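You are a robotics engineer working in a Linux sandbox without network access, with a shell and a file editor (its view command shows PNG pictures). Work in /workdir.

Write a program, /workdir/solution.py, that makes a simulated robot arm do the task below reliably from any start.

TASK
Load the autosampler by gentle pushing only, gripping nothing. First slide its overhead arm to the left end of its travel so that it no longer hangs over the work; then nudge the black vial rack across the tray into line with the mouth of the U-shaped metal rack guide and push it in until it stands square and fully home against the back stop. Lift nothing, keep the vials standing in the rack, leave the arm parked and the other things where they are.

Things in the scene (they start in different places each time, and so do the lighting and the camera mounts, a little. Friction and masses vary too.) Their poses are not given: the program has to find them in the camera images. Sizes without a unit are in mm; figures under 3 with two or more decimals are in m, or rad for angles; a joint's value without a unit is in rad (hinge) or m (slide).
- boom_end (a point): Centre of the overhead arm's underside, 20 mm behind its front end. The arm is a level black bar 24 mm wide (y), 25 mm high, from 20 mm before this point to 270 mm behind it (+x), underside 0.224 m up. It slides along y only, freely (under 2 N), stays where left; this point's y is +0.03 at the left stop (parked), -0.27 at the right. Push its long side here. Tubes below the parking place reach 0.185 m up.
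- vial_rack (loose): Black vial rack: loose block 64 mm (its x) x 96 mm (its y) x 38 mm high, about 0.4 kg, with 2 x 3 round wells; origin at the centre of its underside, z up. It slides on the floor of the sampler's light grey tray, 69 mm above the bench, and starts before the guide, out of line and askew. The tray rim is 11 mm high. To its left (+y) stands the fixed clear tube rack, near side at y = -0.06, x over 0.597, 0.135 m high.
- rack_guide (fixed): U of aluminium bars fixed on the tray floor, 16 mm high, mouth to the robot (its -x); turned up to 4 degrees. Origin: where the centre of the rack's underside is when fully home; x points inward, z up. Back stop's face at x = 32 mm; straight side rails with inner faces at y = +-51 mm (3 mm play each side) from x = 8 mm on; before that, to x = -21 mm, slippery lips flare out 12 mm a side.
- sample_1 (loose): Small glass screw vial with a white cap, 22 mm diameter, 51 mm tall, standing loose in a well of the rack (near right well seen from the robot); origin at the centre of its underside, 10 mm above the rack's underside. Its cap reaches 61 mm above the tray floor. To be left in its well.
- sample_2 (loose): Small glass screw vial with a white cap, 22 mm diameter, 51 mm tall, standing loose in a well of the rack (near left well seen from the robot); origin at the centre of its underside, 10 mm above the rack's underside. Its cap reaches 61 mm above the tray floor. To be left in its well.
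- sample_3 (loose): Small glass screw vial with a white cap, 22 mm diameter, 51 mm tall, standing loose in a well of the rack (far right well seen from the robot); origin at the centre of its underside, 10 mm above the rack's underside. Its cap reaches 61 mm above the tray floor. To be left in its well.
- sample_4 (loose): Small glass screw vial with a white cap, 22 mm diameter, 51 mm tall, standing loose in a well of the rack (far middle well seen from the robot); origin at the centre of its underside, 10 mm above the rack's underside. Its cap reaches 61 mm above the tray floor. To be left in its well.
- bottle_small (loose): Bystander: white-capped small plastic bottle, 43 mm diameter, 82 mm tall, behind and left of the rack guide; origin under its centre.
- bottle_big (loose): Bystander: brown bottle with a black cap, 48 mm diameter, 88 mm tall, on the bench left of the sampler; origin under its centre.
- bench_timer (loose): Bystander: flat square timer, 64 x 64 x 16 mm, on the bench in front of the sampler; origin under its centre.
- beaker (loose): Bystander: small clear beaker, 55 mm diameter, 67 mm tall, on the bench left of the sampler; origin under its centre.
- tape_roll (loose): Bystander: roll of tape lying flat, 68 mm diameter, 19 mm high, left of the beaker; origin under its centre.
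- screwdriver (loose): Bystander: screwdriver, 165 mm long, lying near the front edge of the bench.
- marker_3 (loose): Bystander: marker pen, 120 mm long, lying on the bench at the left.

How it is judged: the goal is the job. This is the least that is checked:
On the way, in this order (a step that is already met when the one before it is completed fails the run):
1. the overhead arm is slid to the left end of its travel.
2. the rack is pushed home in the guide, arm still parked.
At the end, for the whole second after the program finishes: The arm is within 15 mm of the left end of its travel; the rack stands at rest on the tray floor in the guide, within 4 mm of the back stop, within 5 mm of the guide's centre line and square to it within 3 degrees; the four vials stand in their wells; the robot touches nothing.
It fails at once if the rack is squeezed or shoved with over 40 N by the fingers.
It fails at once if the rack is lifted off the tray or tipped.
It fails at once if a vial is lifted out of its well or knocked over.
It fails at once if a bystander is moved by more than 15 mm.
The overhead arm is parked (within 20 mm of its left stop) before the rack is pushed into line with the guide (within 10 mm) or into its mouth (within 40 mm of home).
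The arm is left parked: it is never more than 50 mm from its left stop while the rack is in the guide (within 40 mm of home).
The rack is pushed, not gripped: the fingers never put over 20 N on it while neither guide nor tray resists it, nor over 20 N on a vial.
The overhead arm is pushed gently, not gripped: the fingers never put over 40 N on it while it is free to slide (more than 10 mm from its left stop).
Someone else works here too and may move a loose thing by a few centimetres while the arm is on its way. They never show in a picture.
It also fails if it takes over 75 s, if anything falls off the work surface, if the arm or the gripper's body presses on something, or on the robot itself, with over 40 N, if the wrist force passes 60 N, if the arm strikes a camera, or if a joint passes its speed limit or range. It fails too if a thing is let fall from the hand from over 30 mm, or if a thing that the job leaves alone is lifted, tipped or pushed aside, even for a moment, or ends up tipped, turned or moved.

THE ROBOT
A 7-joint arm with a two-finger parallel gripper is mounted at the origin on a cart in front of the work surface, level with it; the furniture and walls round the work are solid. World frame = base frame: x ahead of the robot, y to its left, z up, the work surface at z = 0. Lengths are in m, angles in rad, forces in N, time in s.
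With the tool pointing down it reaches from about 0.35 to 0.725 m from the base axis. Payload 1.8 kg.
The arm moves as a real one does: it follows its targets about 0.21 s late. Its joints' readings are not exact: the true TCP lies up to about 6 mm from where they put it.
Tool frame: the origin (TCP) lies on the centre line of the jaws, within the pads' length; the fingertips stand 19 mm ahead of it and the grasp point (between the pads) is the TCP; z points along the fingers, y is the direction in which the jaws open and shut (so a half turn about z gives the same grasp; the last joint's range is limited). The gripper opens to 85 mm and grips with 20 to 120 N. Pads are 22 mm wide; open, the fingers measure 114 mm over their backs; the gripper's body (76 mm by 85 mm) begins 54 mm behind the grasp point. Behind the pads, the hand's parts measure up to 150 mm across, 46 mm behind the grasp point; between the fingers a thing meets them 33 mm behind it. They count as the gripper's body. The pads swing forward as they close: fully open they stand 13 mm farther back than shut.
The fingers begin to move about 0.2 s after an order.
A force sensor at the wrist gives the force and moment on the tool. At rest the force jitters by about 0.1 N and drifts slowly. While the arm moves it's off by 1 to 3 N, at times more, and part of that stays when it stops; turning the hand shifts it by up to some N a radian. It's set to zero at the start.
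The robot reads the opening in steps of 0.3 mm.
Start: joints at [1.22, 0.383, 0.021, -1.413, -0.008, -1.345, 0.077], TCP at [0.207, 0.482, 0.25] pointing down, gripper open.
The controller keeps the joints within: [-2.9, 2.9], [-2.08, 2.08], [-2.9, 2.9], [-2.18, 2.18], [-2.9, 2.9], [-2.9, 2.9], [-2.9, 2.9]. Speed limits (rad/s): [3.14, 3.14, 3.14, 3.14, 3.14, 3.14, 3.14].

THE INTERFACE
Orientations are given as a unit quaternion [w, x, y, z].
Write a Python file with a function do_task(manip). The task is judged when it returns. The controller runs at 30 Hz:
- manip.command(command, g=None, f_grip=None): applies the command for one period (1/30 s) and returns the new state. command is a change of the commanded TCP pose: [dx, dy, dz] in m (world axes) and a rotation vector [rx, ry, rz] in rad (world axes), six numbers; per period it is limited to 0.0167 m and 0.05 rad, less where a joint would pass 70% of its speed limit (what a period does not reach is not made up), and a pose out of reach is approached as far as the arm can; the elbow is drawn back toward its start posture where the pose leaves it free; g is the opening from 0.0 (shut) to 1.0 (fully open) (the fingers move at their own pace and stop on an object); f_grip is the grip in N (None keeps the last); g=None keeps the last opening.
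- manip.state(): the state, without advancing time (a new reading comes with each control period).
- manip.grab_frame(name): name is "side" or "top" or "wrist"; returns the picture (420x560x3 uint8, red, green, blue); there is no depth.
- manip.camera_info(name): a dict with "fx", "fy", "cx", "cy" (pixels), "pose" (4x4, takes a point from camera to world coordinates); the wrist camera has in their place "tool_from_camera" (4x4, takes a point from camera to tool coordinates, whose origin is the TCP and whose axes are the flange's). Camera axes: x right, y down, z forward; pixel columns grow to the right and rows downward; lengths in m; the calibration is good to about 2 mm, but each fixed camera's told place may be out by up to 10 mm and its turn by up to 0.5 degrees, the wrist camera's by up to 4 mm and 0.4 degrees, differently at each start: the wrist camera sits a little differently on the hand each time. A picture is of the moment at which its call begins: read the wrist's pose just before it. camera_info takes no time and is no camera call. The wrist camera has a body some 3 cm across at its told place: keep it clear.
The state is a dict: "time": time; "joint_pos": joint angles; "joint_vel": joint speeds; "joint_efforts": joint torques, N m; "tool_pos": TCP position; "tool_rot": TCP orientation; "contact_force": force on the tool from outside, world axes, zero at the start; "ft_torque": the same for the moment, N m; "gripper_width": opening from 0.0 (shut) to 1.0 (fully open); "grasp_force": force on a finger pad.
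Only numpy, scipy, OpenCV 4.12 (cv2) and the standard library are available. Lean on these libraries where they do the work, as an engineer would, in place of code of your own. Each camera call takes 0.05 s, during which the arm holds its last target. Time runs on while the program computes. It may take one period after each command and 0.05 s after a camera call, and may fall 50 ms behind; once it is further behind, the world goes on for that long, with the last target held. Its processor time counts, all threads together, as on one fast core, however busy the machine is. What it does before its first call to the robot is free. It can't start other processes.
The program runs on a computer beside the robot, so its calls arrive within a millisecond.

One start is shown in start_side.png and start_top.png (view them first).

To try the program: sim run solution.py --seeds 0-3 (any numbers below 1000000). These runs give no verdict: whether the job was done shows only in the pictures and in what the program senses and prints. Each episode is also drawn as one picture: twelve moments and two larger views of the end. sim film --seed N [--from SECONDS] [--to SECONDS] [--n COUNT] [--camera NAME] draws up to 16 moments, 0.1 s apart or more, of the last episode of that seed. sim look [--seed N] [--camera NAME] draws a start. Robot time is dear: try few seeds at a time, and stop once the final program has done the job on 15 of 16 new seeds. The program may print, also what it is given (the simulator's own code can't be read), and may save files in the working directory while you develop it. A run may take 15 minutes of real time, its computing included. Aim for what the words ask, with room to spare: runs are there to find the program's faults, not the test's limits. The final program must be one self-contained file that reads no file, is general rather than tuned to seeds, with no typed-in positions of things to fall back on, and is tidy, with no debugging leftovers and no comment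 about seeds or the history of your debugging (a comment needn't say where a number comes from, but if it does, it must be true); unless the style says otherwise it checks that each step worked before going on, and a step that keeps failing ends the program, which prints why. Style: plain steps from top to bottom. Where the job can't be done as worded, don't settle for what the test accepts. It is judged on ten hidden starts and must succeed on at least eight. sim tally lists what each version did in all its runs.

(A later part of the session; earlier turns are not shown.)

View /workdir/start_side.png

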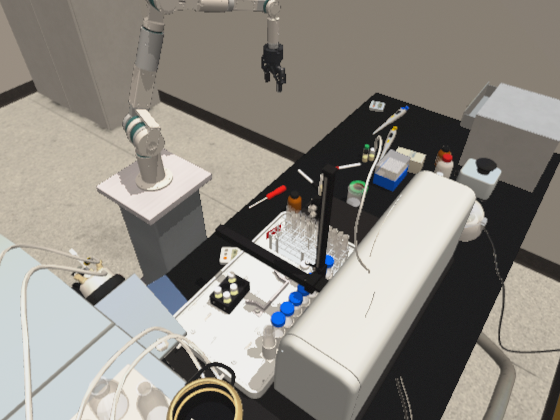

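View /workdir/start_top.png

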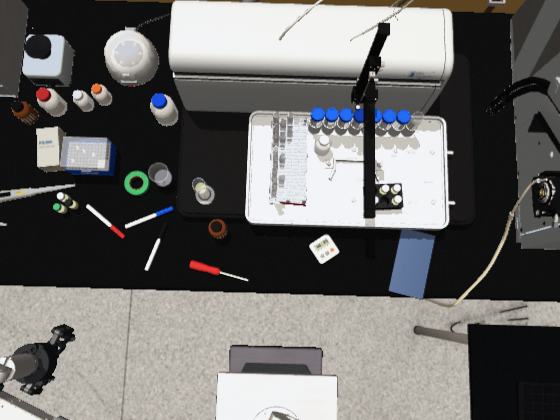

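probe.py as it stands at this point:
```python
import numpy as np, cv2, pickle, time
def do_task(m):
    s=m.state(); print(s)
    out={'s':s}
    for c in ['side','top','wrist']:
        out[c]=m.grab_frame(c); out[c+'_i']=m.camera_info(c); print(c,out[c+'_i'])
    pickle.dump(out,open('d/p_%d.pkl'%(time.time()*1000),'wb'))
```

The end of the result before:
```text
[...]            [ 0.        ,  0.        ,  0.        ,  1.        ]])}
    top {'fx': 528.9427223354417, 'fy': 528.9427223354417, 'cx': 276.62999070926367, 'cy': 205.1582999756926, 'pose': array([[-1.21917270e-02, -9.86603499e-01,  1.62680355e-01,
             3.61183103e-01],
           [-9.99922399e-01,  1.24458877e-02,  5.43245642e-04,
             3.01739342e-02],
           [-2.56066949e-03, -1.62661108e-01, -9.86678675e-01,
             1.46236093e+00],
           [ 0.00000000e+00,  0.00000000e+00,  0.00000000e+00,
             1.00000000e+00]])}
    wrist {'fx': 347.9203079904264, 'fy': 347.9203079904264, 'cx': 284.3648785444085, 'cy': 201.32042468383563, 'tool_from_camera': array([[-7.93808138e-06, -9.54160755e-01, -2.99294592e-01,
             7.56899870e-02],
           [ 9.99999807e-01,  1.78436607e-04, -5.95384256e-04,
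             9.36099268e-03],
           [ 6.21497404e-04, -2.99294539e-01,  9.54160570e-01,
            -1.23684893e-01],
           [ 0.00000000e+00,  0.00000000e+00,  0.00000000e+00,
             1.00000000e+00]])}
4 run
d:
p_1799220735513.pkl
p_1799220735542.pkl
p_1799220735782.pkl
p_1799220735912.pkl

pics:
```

```bash
cd /workdir; cat > v.py <<'E'
import numpy as np, cv2, pickle, glob
rows=[]
for f in sorted(glob.glob('d/p_*.pkl')):
    o=pickle.load(open(f,'rb'))
    t=cv2.resize(o['top'][70:280,240:480],None,fx=3,fy=3,interpolation=cv2.INTER_CUBIC)
    rows.append(t)
im=np.vstack([np.hstack(rows[:2]),np.hstack(rows[2:])])
cv2.imwrite('a.png',im[...,::-1])
rows=[]
for f in sorted(glob.glob('d/p_*.pkl')):
    o=pickle.load(open(f,'rb'))
    t=cv2.resize(o['side'][170:400,150:390],None,fx=3,fy=3,interpolation=cv2.INTER_CUBIC)
    rows.append(t)
im=np.vstack([np.hstack(rows[:2]),np.hstack(rows[2:])])
cv2.imwrite('b.png',im[...,::-1])
cv2.imwrite('c.png',o['wrist'][...,::-1])
E
python3 v.py
```

View /workdir/a.png

View /workdir/b.png

View /workdir/c.png

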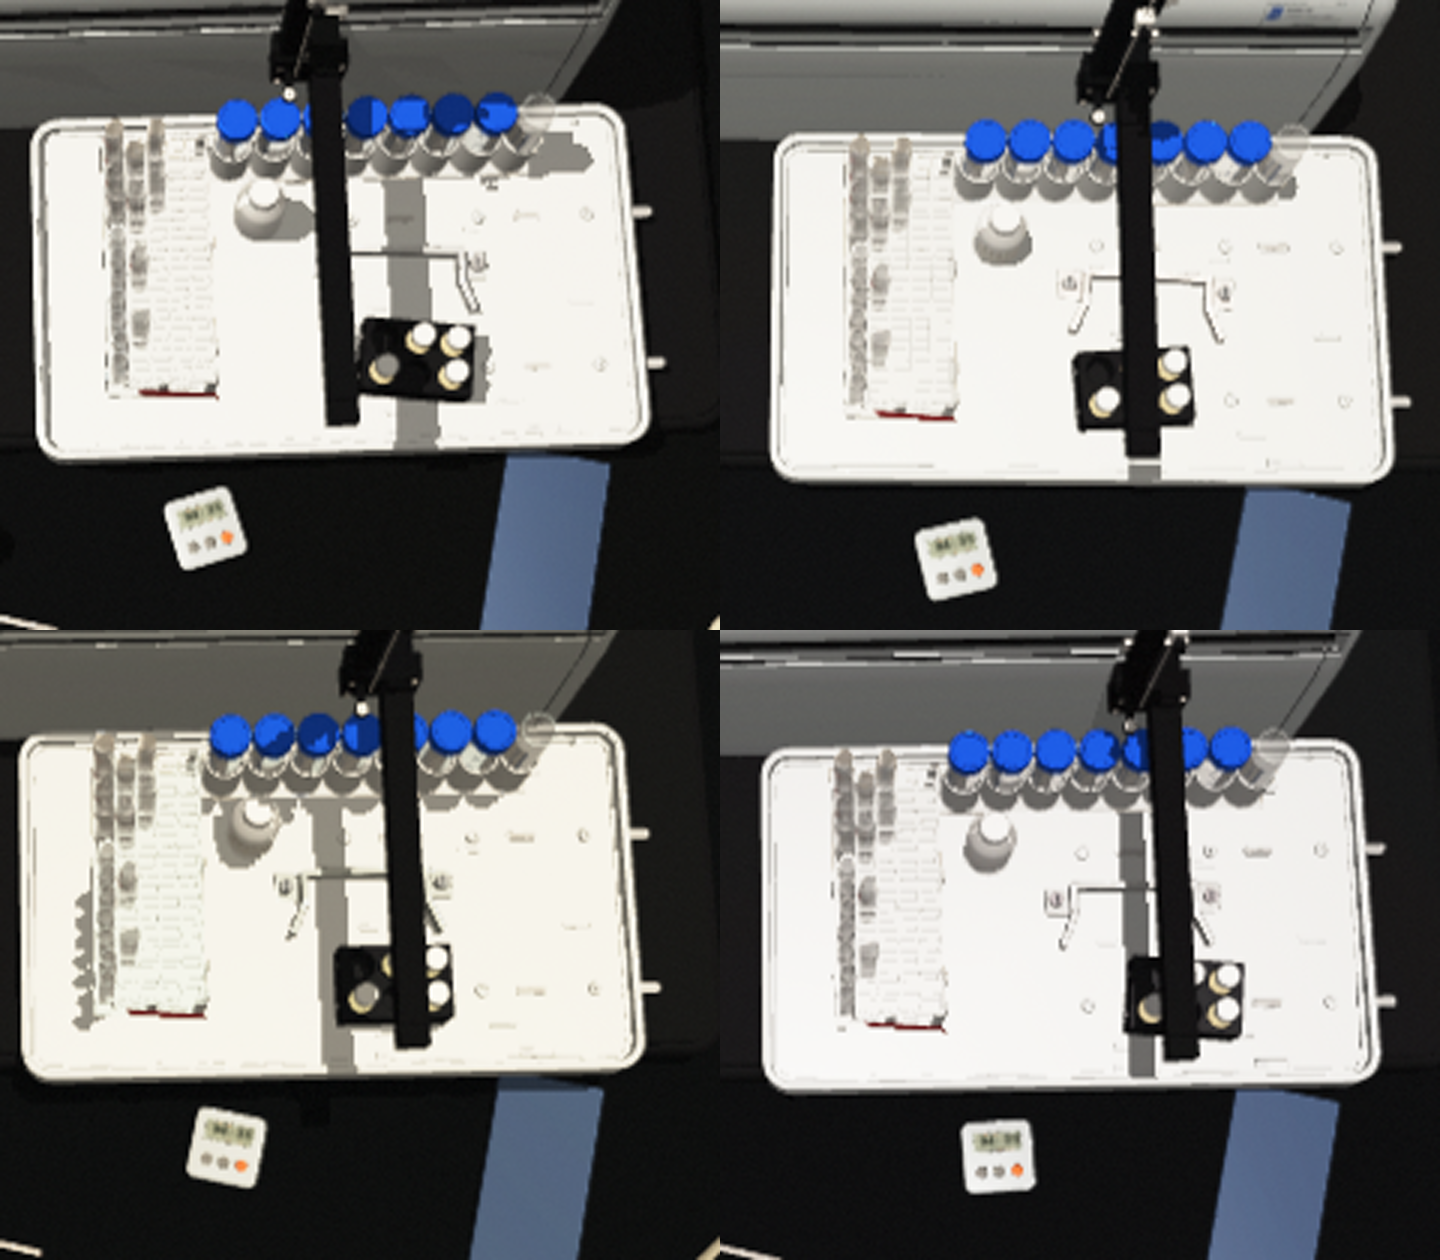

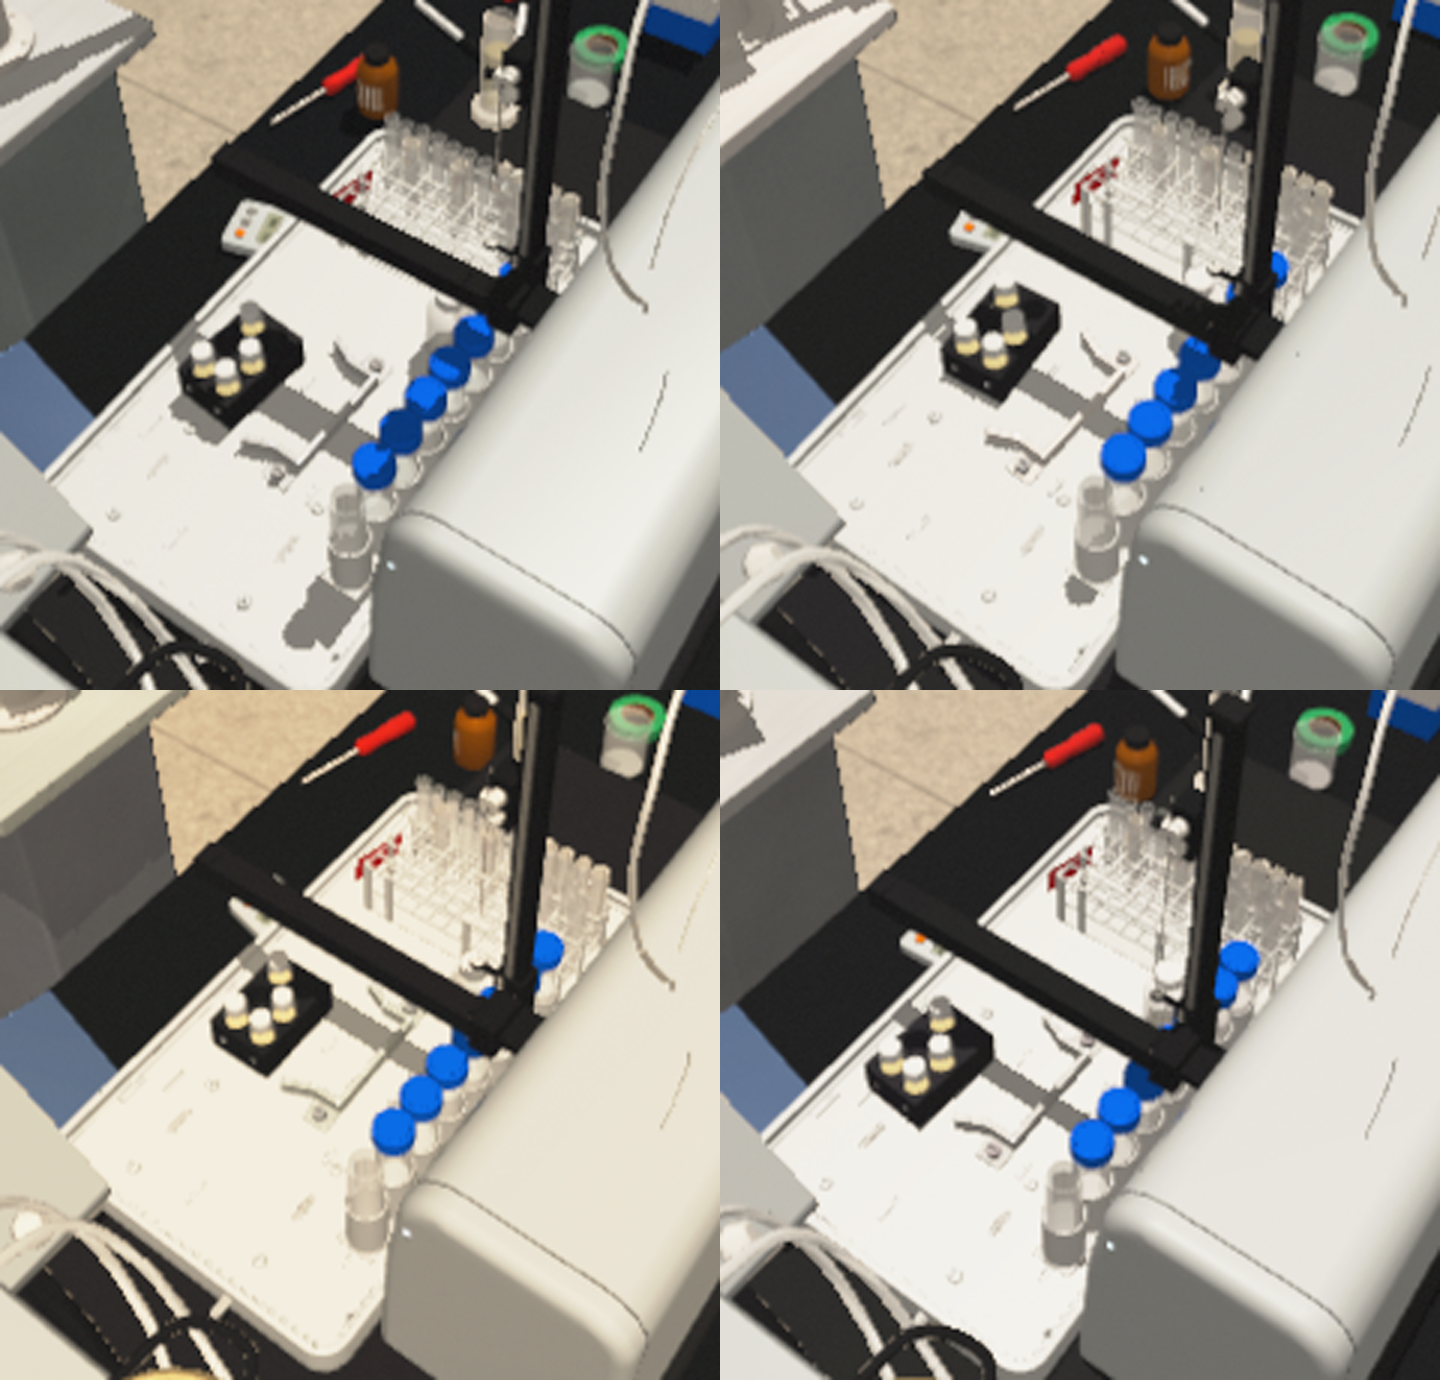

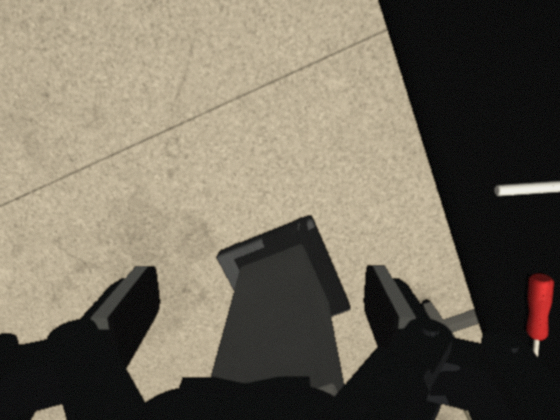

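```bash
cd /workdir; cat > u.py <<'E'
import numpy as np, cv2, pickle, glob
def rect(img,info,T,z,x0=.45,x1=.85,y0=-.40,y1=.10,res=.0007,grid=True):
    xs=np.arange(x1,x0,-res); ys=np.arange(y1,y0,-res)
    X,Y=np.meshgrid(xs,ys,indexing='ij')
    P=np.stack([X,Y,np.full_like(X,z)],-1)
    C=(P-T[:3,3])@T[:3,:3]
    u=(info['fx']*C[...,0]/C[...,2]+info['cx']).astype('f');v=(info['fy']*C[...,1]/C[...,2]+info['cy']).astype('f')
    o=cv2.remap(img,u,v,cv2.INTER_CUBIC)[...,::-1].copy()
    if grid:
        for x in np.arange(np.ceil(x0*20)/20,x1,.05):
            r=int((x1-x)/res); cv2.line(o,(0,r),(15,r),(0,0,255)); cv2.putText(o,'%.2f'%x,(15,r+4),0,.4,(0,0,255))
            for y in np.arange(np.ceil(y0*20)/20,y1,.05):
                cv2.circle(o,(int((y1-y)/res),r),1,(0,0,255),-1)
        for y in np.arange(np.ceil(y0*20)/20,y1,.05):
            c=int((y1-y)/res); cv2.putText(o,'%.2f'%y,(c-15,12),0,.4,(0,0,255))
    return o
def tile(L,n):
    while len(L)%n: L=L+[L[0]*0]
    return np.vstack([np.hstack(L[i:i+n]) for i in range(0,len(L),n)])
E
cat > v.py <<'E'
from u import *
O=[pickle.load(open(f,'rb')) for f in sorted(glob.glob('d/p_*.pkl'))]
cv2.imwrite('a.png',tile([rect(o['top'],o['top_i'],o['top_i']['pose'],.08) for o in O],2))
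cv2.imwrite('b.png',tile([rect(o[c],o[c+'_i'],o[c+'_i']['pose'],.249) for o in O[:2] for c in ['top','side']],2))
E
python3 v.py
```

View /workdir/a.png

View /workdir/b.png

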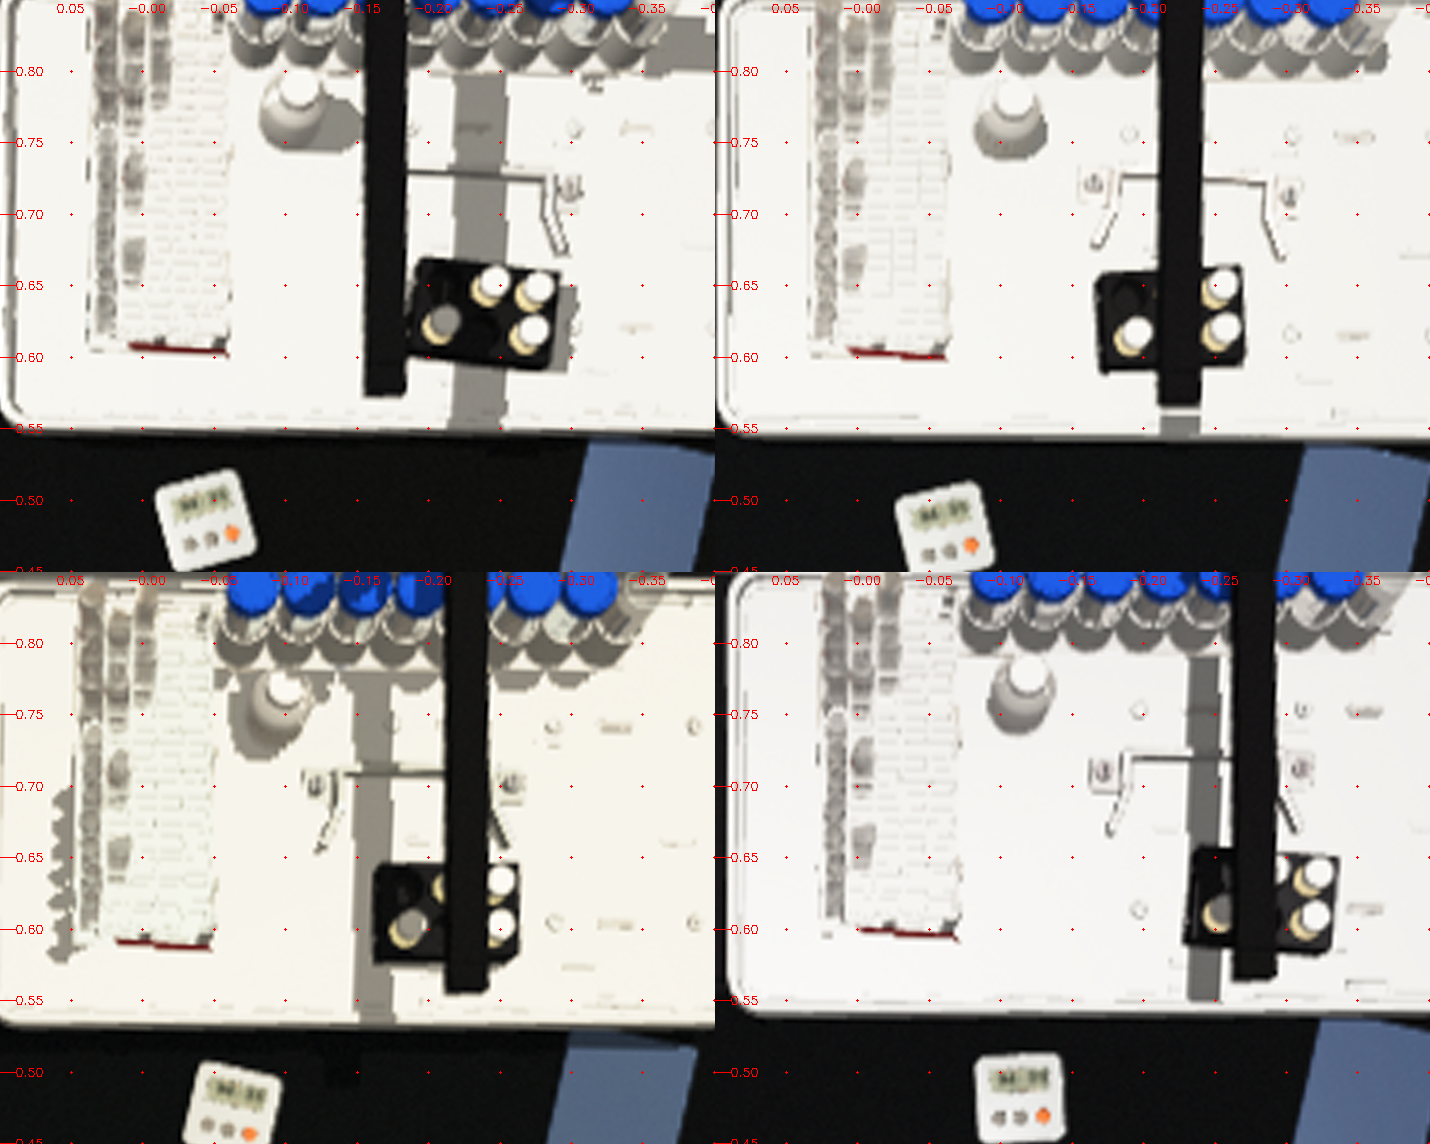

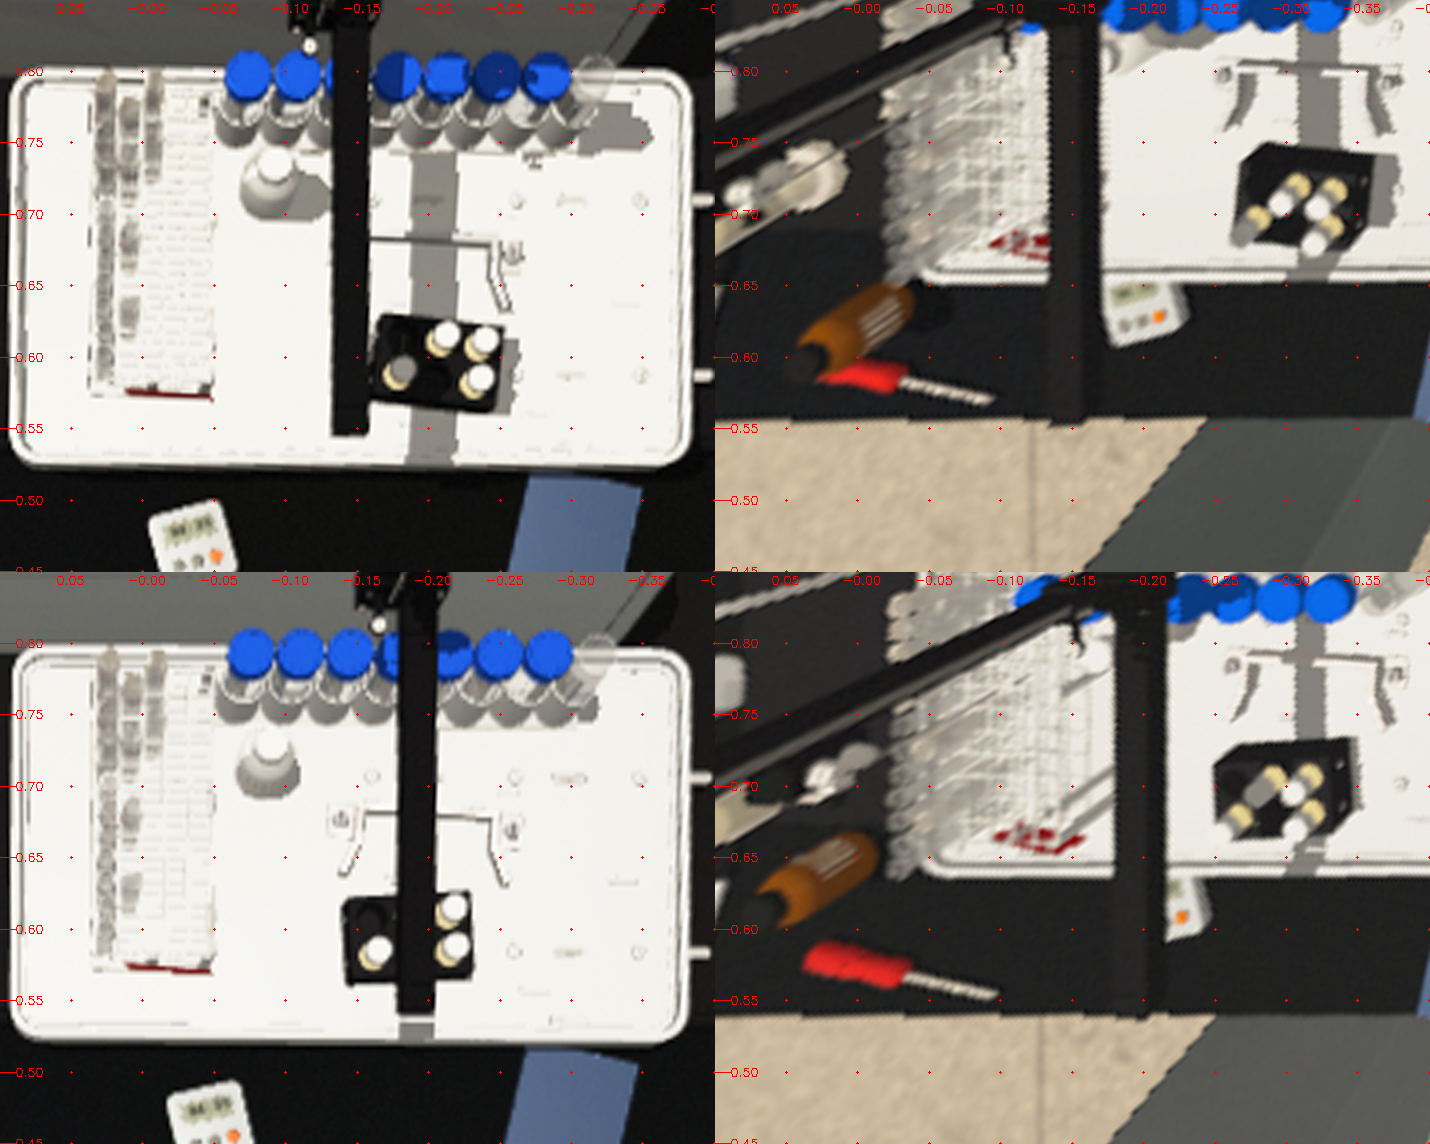

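```bash
cd /workdir; cat > probe.py <<'E'
import numpy as np, cv2, pickle, time
from scipy.spatial.transform import Rotation as Rot
LOG=[];V=[]
def pose(s): return np.array(s['tool_pos']),Rot.from_quat(np.roll(s['tool_rot'],-1))
def hand(yaw,tilt,lean=0):
    return Rot.from_euler('y',-lean,degrees=True)*Rot.from_euler('z',yaw,degrees=True)*Rot.from_euler('y',-tilt,degrees=True)*Rot.from_euler('x',180,degrees=True)
def cmd(m,d,g=None):
    s=m.command(d,g); LOG.append((np.array(d),s)); return s
def wait(m,n,g=None):
    for i in range(n): cmd(m,np.zeros(6),g)
def move(m,p,R,v=.25,g=None):
    for k in range(2):
        p0,R0=pose(m.state()); d=np.r_[np.array(p)-p0,(R*R0.inv()).as_rotvec()]
        if k: print('resid',np.round(d*1000,1),np.round(m.state()['joint_pos'],2),np.round(m.state()['contact_force'],1))
        n=int(max(np.linalg.norm(d[:3])/v,np.linalg.norm(d[3:])/.8,.15)*30*1.5)
        for w in np.diff((1-np.cos(np.linspace(0,np.pi,n+1)))/2): cmd(m,d*w,g)
        wait(m,12)
def snap(m,name):
    p,R=pose(m.state()); i=m.camera_info('wrist'); T=np.eye(4);T[:3,:3]=R.as_matrix();T[:3,3]=p
    V.append(dict(name=name,img=m.grab_frame('wrist'),info=i,T=T@i['tool_from_camera'],tool=T,top=m.grab_frame('top'),top_i=m.camera_info('top'),side=m.grab_frame('side'),side_i=m.camera_info('side')))
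def do_task(m):
    R=hand(0,15)
    p,R0=pose(m.state())
    move(m,[.57,-.31,.36],R,g=0)
    snap(m,'over')
    move(m,[.575,-.31,.247],R)
    f0=m.state()['contact_force']
    while True:
        y=m.state()['tool_pos'][1]
        s=cmd(m,[0,(.08 if y<-.045 else .012)/30,0,0,0,0])
        if y>-.02: print(round(s['time'],2),np.round(s['tool_pos']*1000,1),np.round(s['contact_force']-f0,1))
        if s['contact_force'][1]-f0[1]<-8 or y>.025: break
    for i in range(12):
        s=cmd(m,[0,-.002,0,0,0,0]);print(round(s['time'],2),np.round(s['tool_pos']*1000,1),np.round(s['contact_force']-f0,1))
    wait(m,10)
    move(m,[.58,-.22,.247],R,g=1); snap(m,'hi')
    move(m,[.60,-.22,.19],R); snap(m,'mid')
    move(m,[.56,-.22,.17],R,g=.55); snap(m,'low')
    move(m,[.62,-.35,.18],hand(90,10,10),g=.25); snap(m,'right')
    move(m,[.62,-.15,.18],hand(0,10,10),g=.25)
    move(m,[.62,-.15,.18],hand(-90,10,10),g=.25); snap(m,'left')
    pickle.dump((V,LOG),open('d/q_%d.pkl'%(time.time()*1000),'wb'))
E
sim run probe.py --seeds 0; ls pics
```

```text
seed 0: ran (35.38 s, 0.05 s of it while the program computed)
  peaks (forces smoothed over 0.04 s; joint_speed as a share of its limit): {'wrist_N': 8.84, 'joint_speed': 0.3}
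  printed:
    resid [-5.6  2.5 -2.1 11.2  3.1  5.7] [-0.43  0.55 -0.13 -0.87  0.19 -1.48 -0.52] [ 2.3 -1.9  1. ]
    resid [-0.8 -1.6 -1.9  0.7  1.9 -3. ] [-0.48  0.54 -0.03 -1.19  0.15 -1.18 -0.54] [ 2.3 -1.7  0.6]
    12.78 [574.2 -18.2 245.1] [-0.7 -0.3  0.3]
    12.82 [574.2 -17.5 245.1] [-0.5 -0.6 -0.2]
    12.85 [574.2 -16.8 245.1] [-0.7 -0.5  0.2]
    12.88 [574.2 -16.2 245.1] [-0.6 -0.4  0.2]
    12.92 [574.2 -15.7 245.1] [-0.4 -0.9 -0.3]
    12.95 [574.2 -15.3 245.1] [-0.4 -1.  -0. ]
    12.98 [574.2 -15.  245.1] [-0.2 -1.1 -0. ]
    13.02 [574.2 -14.5 245.1] [ 0.2 -1.2 -0.4]
    13.05 [574.2 -14.  245.1] [-0.1 -1.  -0.3]
    13.08 [574.2 -13.5 245.1] [ 0.3 -0.6 -0.1]
    13.12 [574.2 -13.  245.2] [-0.5 -0.4 -0.3]
    13.15 [574.2 -12.6 245.2] [ 0.  -0.8 -0.4]
    13.18 [574.2 -12.2 245.2] [-0.5 -0.4 -0.2]
    13.22 [574.2 -11.8 245.2] [-0.5 -0.8 -0.2]
    13.25 [574.2 -11.4 245.2] [-0.4 -0.7 -0.3]
    13.28 [574.2 -11.2 245.3] [-0.6 -1.  -0.7]
    13.32 [574.2 -10.8 245.2] [-0.3 -1.2 -0.5]
    13.35 [574.2 -10.4 245.3] [-0.3 -0.8 -0.2]
    13.38 [574.2 -10.  245.3] [-0.4 -0.7 -0.6]
    13.42 [574.2  -9.6 245.3] [-0.5 -0.4 -0.3]
    13.45 [574.2  -9.1 245.3] [-0.7 -0.2  0.3]
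    13.48 [574.2  -8.7 245.3] [-0.8 -0.2 -0.1]
    13.52 [574.2  -8.4 245.3] [-0.6 -0.1  0.1]
    13.55 [574.2  -7.9 245.3] [-0.4 -0.3 -0.1]
    13.58 [574.2  -7.6 245.3] [-0.2 -0.6 -0.2]
    13.62 [574.2  -7.2 245.3] [-0.3 -0.5 -0.6]
    13.65 [574.2  -6.8 245.3] [-0.3 -0.7 -0.6]
    13.68 [574.2  -6.4 245.3] [ 0.2 -0.6 -0.4]
    13.72 [574.2  -5.9 245.3] [-0.3 -0.5 -0.7]
    13.75 [574.2  -5.5 245.4] [-0.2 -0.6 -0.3]
    13.78 [574.2  -5.1 245.3] [-0.1 -0.6 -0.2]
    13.82 [574.1  -4.7 245.3] [-0.1 -0.9 -0.5]
    13.85 [574.2  -4.3 245.4] [-0.3 -0.6 -0.3]
    13.88 [574.1  -3.9 245.4] [-0.4 -0.8 -0.6]
    13.92 [574.2  -3.5 245.4] [-0.6 -0.8 -0.5]
    13.95 [574.1  -3.2 245.4] [-0.8 -0.6 -0.2]
    13.98 [574.1  -2.8 245.4] [-0.5 -0.6  0.3]
    14.02 [574.1  -2.4 245.4] [-0.4 -0.6 -0.2]
    14.05 [574.1  -2.  245.4] [-0.5 -0.3 -0.5]
    14.08 [574.1  -1.6 245.4] [-0.3 -0.4  0.1]
    14.12 [574.1  -1.2 245.5] [-0.  -0.8 -0.2]
    14.15 [574.1  -0.8 245.5] [-0.3 -0.  -0.4]
    14.18 [ 5.741e+02 -3.000e-01  2.455e+02] [-0.2 -0.5 -0.2]
    14.22 [574.1   0.  245.5] [-0.1 -0.8 -0.4]
    14.25 [5.741e+02 4.000e-01 2.455e+02] [-0.1 -0.7 -0.4]
    14.28 [574.1   0.8 245.5] [-0.2 -0.6 -0.4]
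    14.32 [574.1   1.2 245.5] [-0.4 -0.5 -0.2]
    14.35 [574.1   1.6 245.5] [-0.1 -0.7 -0.4]
    14.38 [574.    2.  245.6] [-0.1 -1.1 -0.5]
    14.42 [574.1   2.4 245.6] [ 0.  -0.6 -0.3]
    14.45 [574.    2.8 245.6] [-0.2 -0.7 -0.6]
    14.48 [574.    3.3 245.6] [-0.2 -0.6 -0.3]
    14.52 [574.    3.6 245.6] [-0.2 -0.5 -0.2]
    14.55 [574.    4.  245.6] [-0.3 -0.7 -0. ]
    14.58 [574.1   4.4 245.5] [-0.2 -0.5 -0.1]
    14.62 [574.1   4.7 245.5] [-0.4 -0.9  0.4]
    14.65 [574.    5.1 245.4] [-0.4 -0.9  0.4]
    14.68 [574.1   5.5 245.3] [-0.3 -0.6  0.3]
    14.72 [574.    5.9 245.2] [-0.3 -1.   0.4]
    14.75 [574.1   6.3 245.2] [-0.4 -0.9  0.4]
    14.78 [574.    6.7 245.1] [-0.2 -0.6  0.7]
    14.82 [574.    7.2 245. ] [-0.4 -0.5  0.6]
    14.85 [574.1   7.3 245. ] [-0.4 -1.3  0.2]
    14.88 [574.1   7.3 245. ] [-0.6 -1.4  0.3]
    14.92 [574.    7.3 245. ] [-0.4 -1.5  0.3]
    14.95 [574.1   7.3 245. ] [-0.7 -1.7  0.4]
    14.98 [574.    7.3 245.1] [-0.7 -1.7  0.5]
    15.02 [574.    7.3 245. ] [-0.7 -1.9  0.3]
    15.05 [574.    7.3 245. ] [-0.1 -1.9  0.8]
    15.08 [574.    7.3 245.1] [-0.2 -1.4  0.5]
    15.12 [574.    7.3 245.1] [ 0.  -1.8  0.4]
    15.15 [574.    7.3 245.1] [-0.3 -1.7  0.3]
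    15.18 [573.9   7.3 245.1] [ 0.2 -1.6  0.4]
    15.22 [573.9   7.3 245.1] [ 0.6 -1.8  0.2]
    15.25 [573.9   7.3 245.1] [ 0.8 -1.6  0.3]
    15.28 [573.8   7.3 245. ] [ 0.7 -1.9  0. ]
    15.32 [573.8   7.3 245.1] [ 0.2 -2.7 -0.1]
    15.35 [573.9   7.3 245.1] [ 0.1 -3.  -0.5]
    15.38 [574.    7.4 245.2] [-0.2 -3.  -0.3]
    15.42 [574.    7.4 245.2] [-1.  -3.6 -0.2]
    15.45 [574.    7.4 245.2] [-0.7 -3.8 -0.3]
    15.48 [574.1   7.5 245.3] [-1.3 -4.6 -0.4]
    15.52 [574.    7.5 245.2] [-1.5 -5.5 -0.5]
    15.55 [574.    7.5 245.3] [-1.4 -6.2 -0.9]
    15.58 [574.1   7.5 245.3] [-1.4 -6.5 -0.7]
    15.62 [574.1   7.5 245.3] [-1.2 -6.7 -0.5]
    15.65 [574.1   7.5 245.3] [-1.4 -7.2 -0.9]
    15.68 [574.1   7.6 245.3] [-1.1 -7.2 -0.9]
    15.72 [574.1   7.6 245.4] [-1.4 -7.4 -0.7]
    15.75 [574.1   7.6 245.4] [-1.3 -7.9 -1. ]
    15.78 [574.1   7.6 245.3] [-1.4 -7.9 -0.9]
    15.82 [574.1   7.6 245.4] [-1.8 -8.4 -0.8]
    15.85 [574.    7.6 245.4] [-1.9 -8.5 -0.9]
    15.88 [574.1   7.6 245.4] [-1.7 -8.8 -1.1]
    15.92 [574.1   7.6 245.4] [-2. -9. -1.]
    15.95 [574.1   7.7 245.4] [-1.9 -8.6 -0.7]
    15.98 [574.1   7.7 245.4] [-1.7 -8.5 -0.9]
    16.02 [574.1   7.6 245.4] [-1.7 -8.4 -0.5]
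    16.05 [574.1   7.6 245.3] [-1.3 -7.9  0. ]
    16.08 [574.1   7.6 245.3] [-0.6 -7.1  0.8]
    16.12 [574.1   7.5 245.2] [-0.4 -6.1  2. ]
    16.15 [574.1   7.5 245.1] [-0.1 -5.2  2.7]
    16.18 [574.    7.4 245.1] [-0.2 -4.6  3.6]
    16.22 [574.1   7.5 245. ] [-0.2 -3.8  3.9]
    resid [-0.8  8.8 -1.5 12.1  3.4 10.2] [-0.35  0.45  0.   -1.33  0.09 -1.1  -0.37] [ 2.4 -1.9  0.6]
    resid [ 1.5  2.4 -1.9  0.9  1.   4. ] [-0.36  0.52  0.03 -1.38  0.08 -0.99 -0.36] [ 2.2 -2.   0.9]
    resid [-1.   0.   0.8 -1.1 -1.6 -0.2] [-0.38  0.47  0.03 -1.53  0.1  -0.9  -0.4 ] [ 2.1 -1.9  1. ]
    resid [-1.4 -2.6 -0.1  0.4  0.2 -4.3] [-0.72  0.8   0.38 -0.9  -0.04 -1.4  -2.04] [-1.  -0.5  0.4]
    resid [-0.1 -0.2 -0.  -1.7 -2.5 -0.7] [-0.15  0.51 -0.09 -1.47  0.17 -0.83 -0.32] [ 2.1 -1.7  1.6]
    resid [-0.4 -0.2  1.8 -0.2 -2.1 -0.6] [ 0.07  0.63 -0.3  -1.32  0.04 -1.01  1.41] [ 0.4 -4.5  0.7]
seed 0 drawn, picture: /workdir/pics/film_5_0.png
1 run
film_5_0.png
```

View /workdir/pics/film_5_0.png

```bash
cd /workdir; cat > v.py <<'E'
from u import *
V,L=pickle.load(open(sorted(glob.glob('d/q_*.pkl'))[-1],'rb'))
cv2.imwrite('a.png',tile([v['img'][...,::-1] for v in V],3))
cv2.imwrite('b.png',tile([rect(v['img'],v['info'],v['T'],.085,.52,.80,-.37,-.07,.0005) for v in V],3))
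E
python3 v.py
```

View /workdir/a.png

View /workdir/b.png

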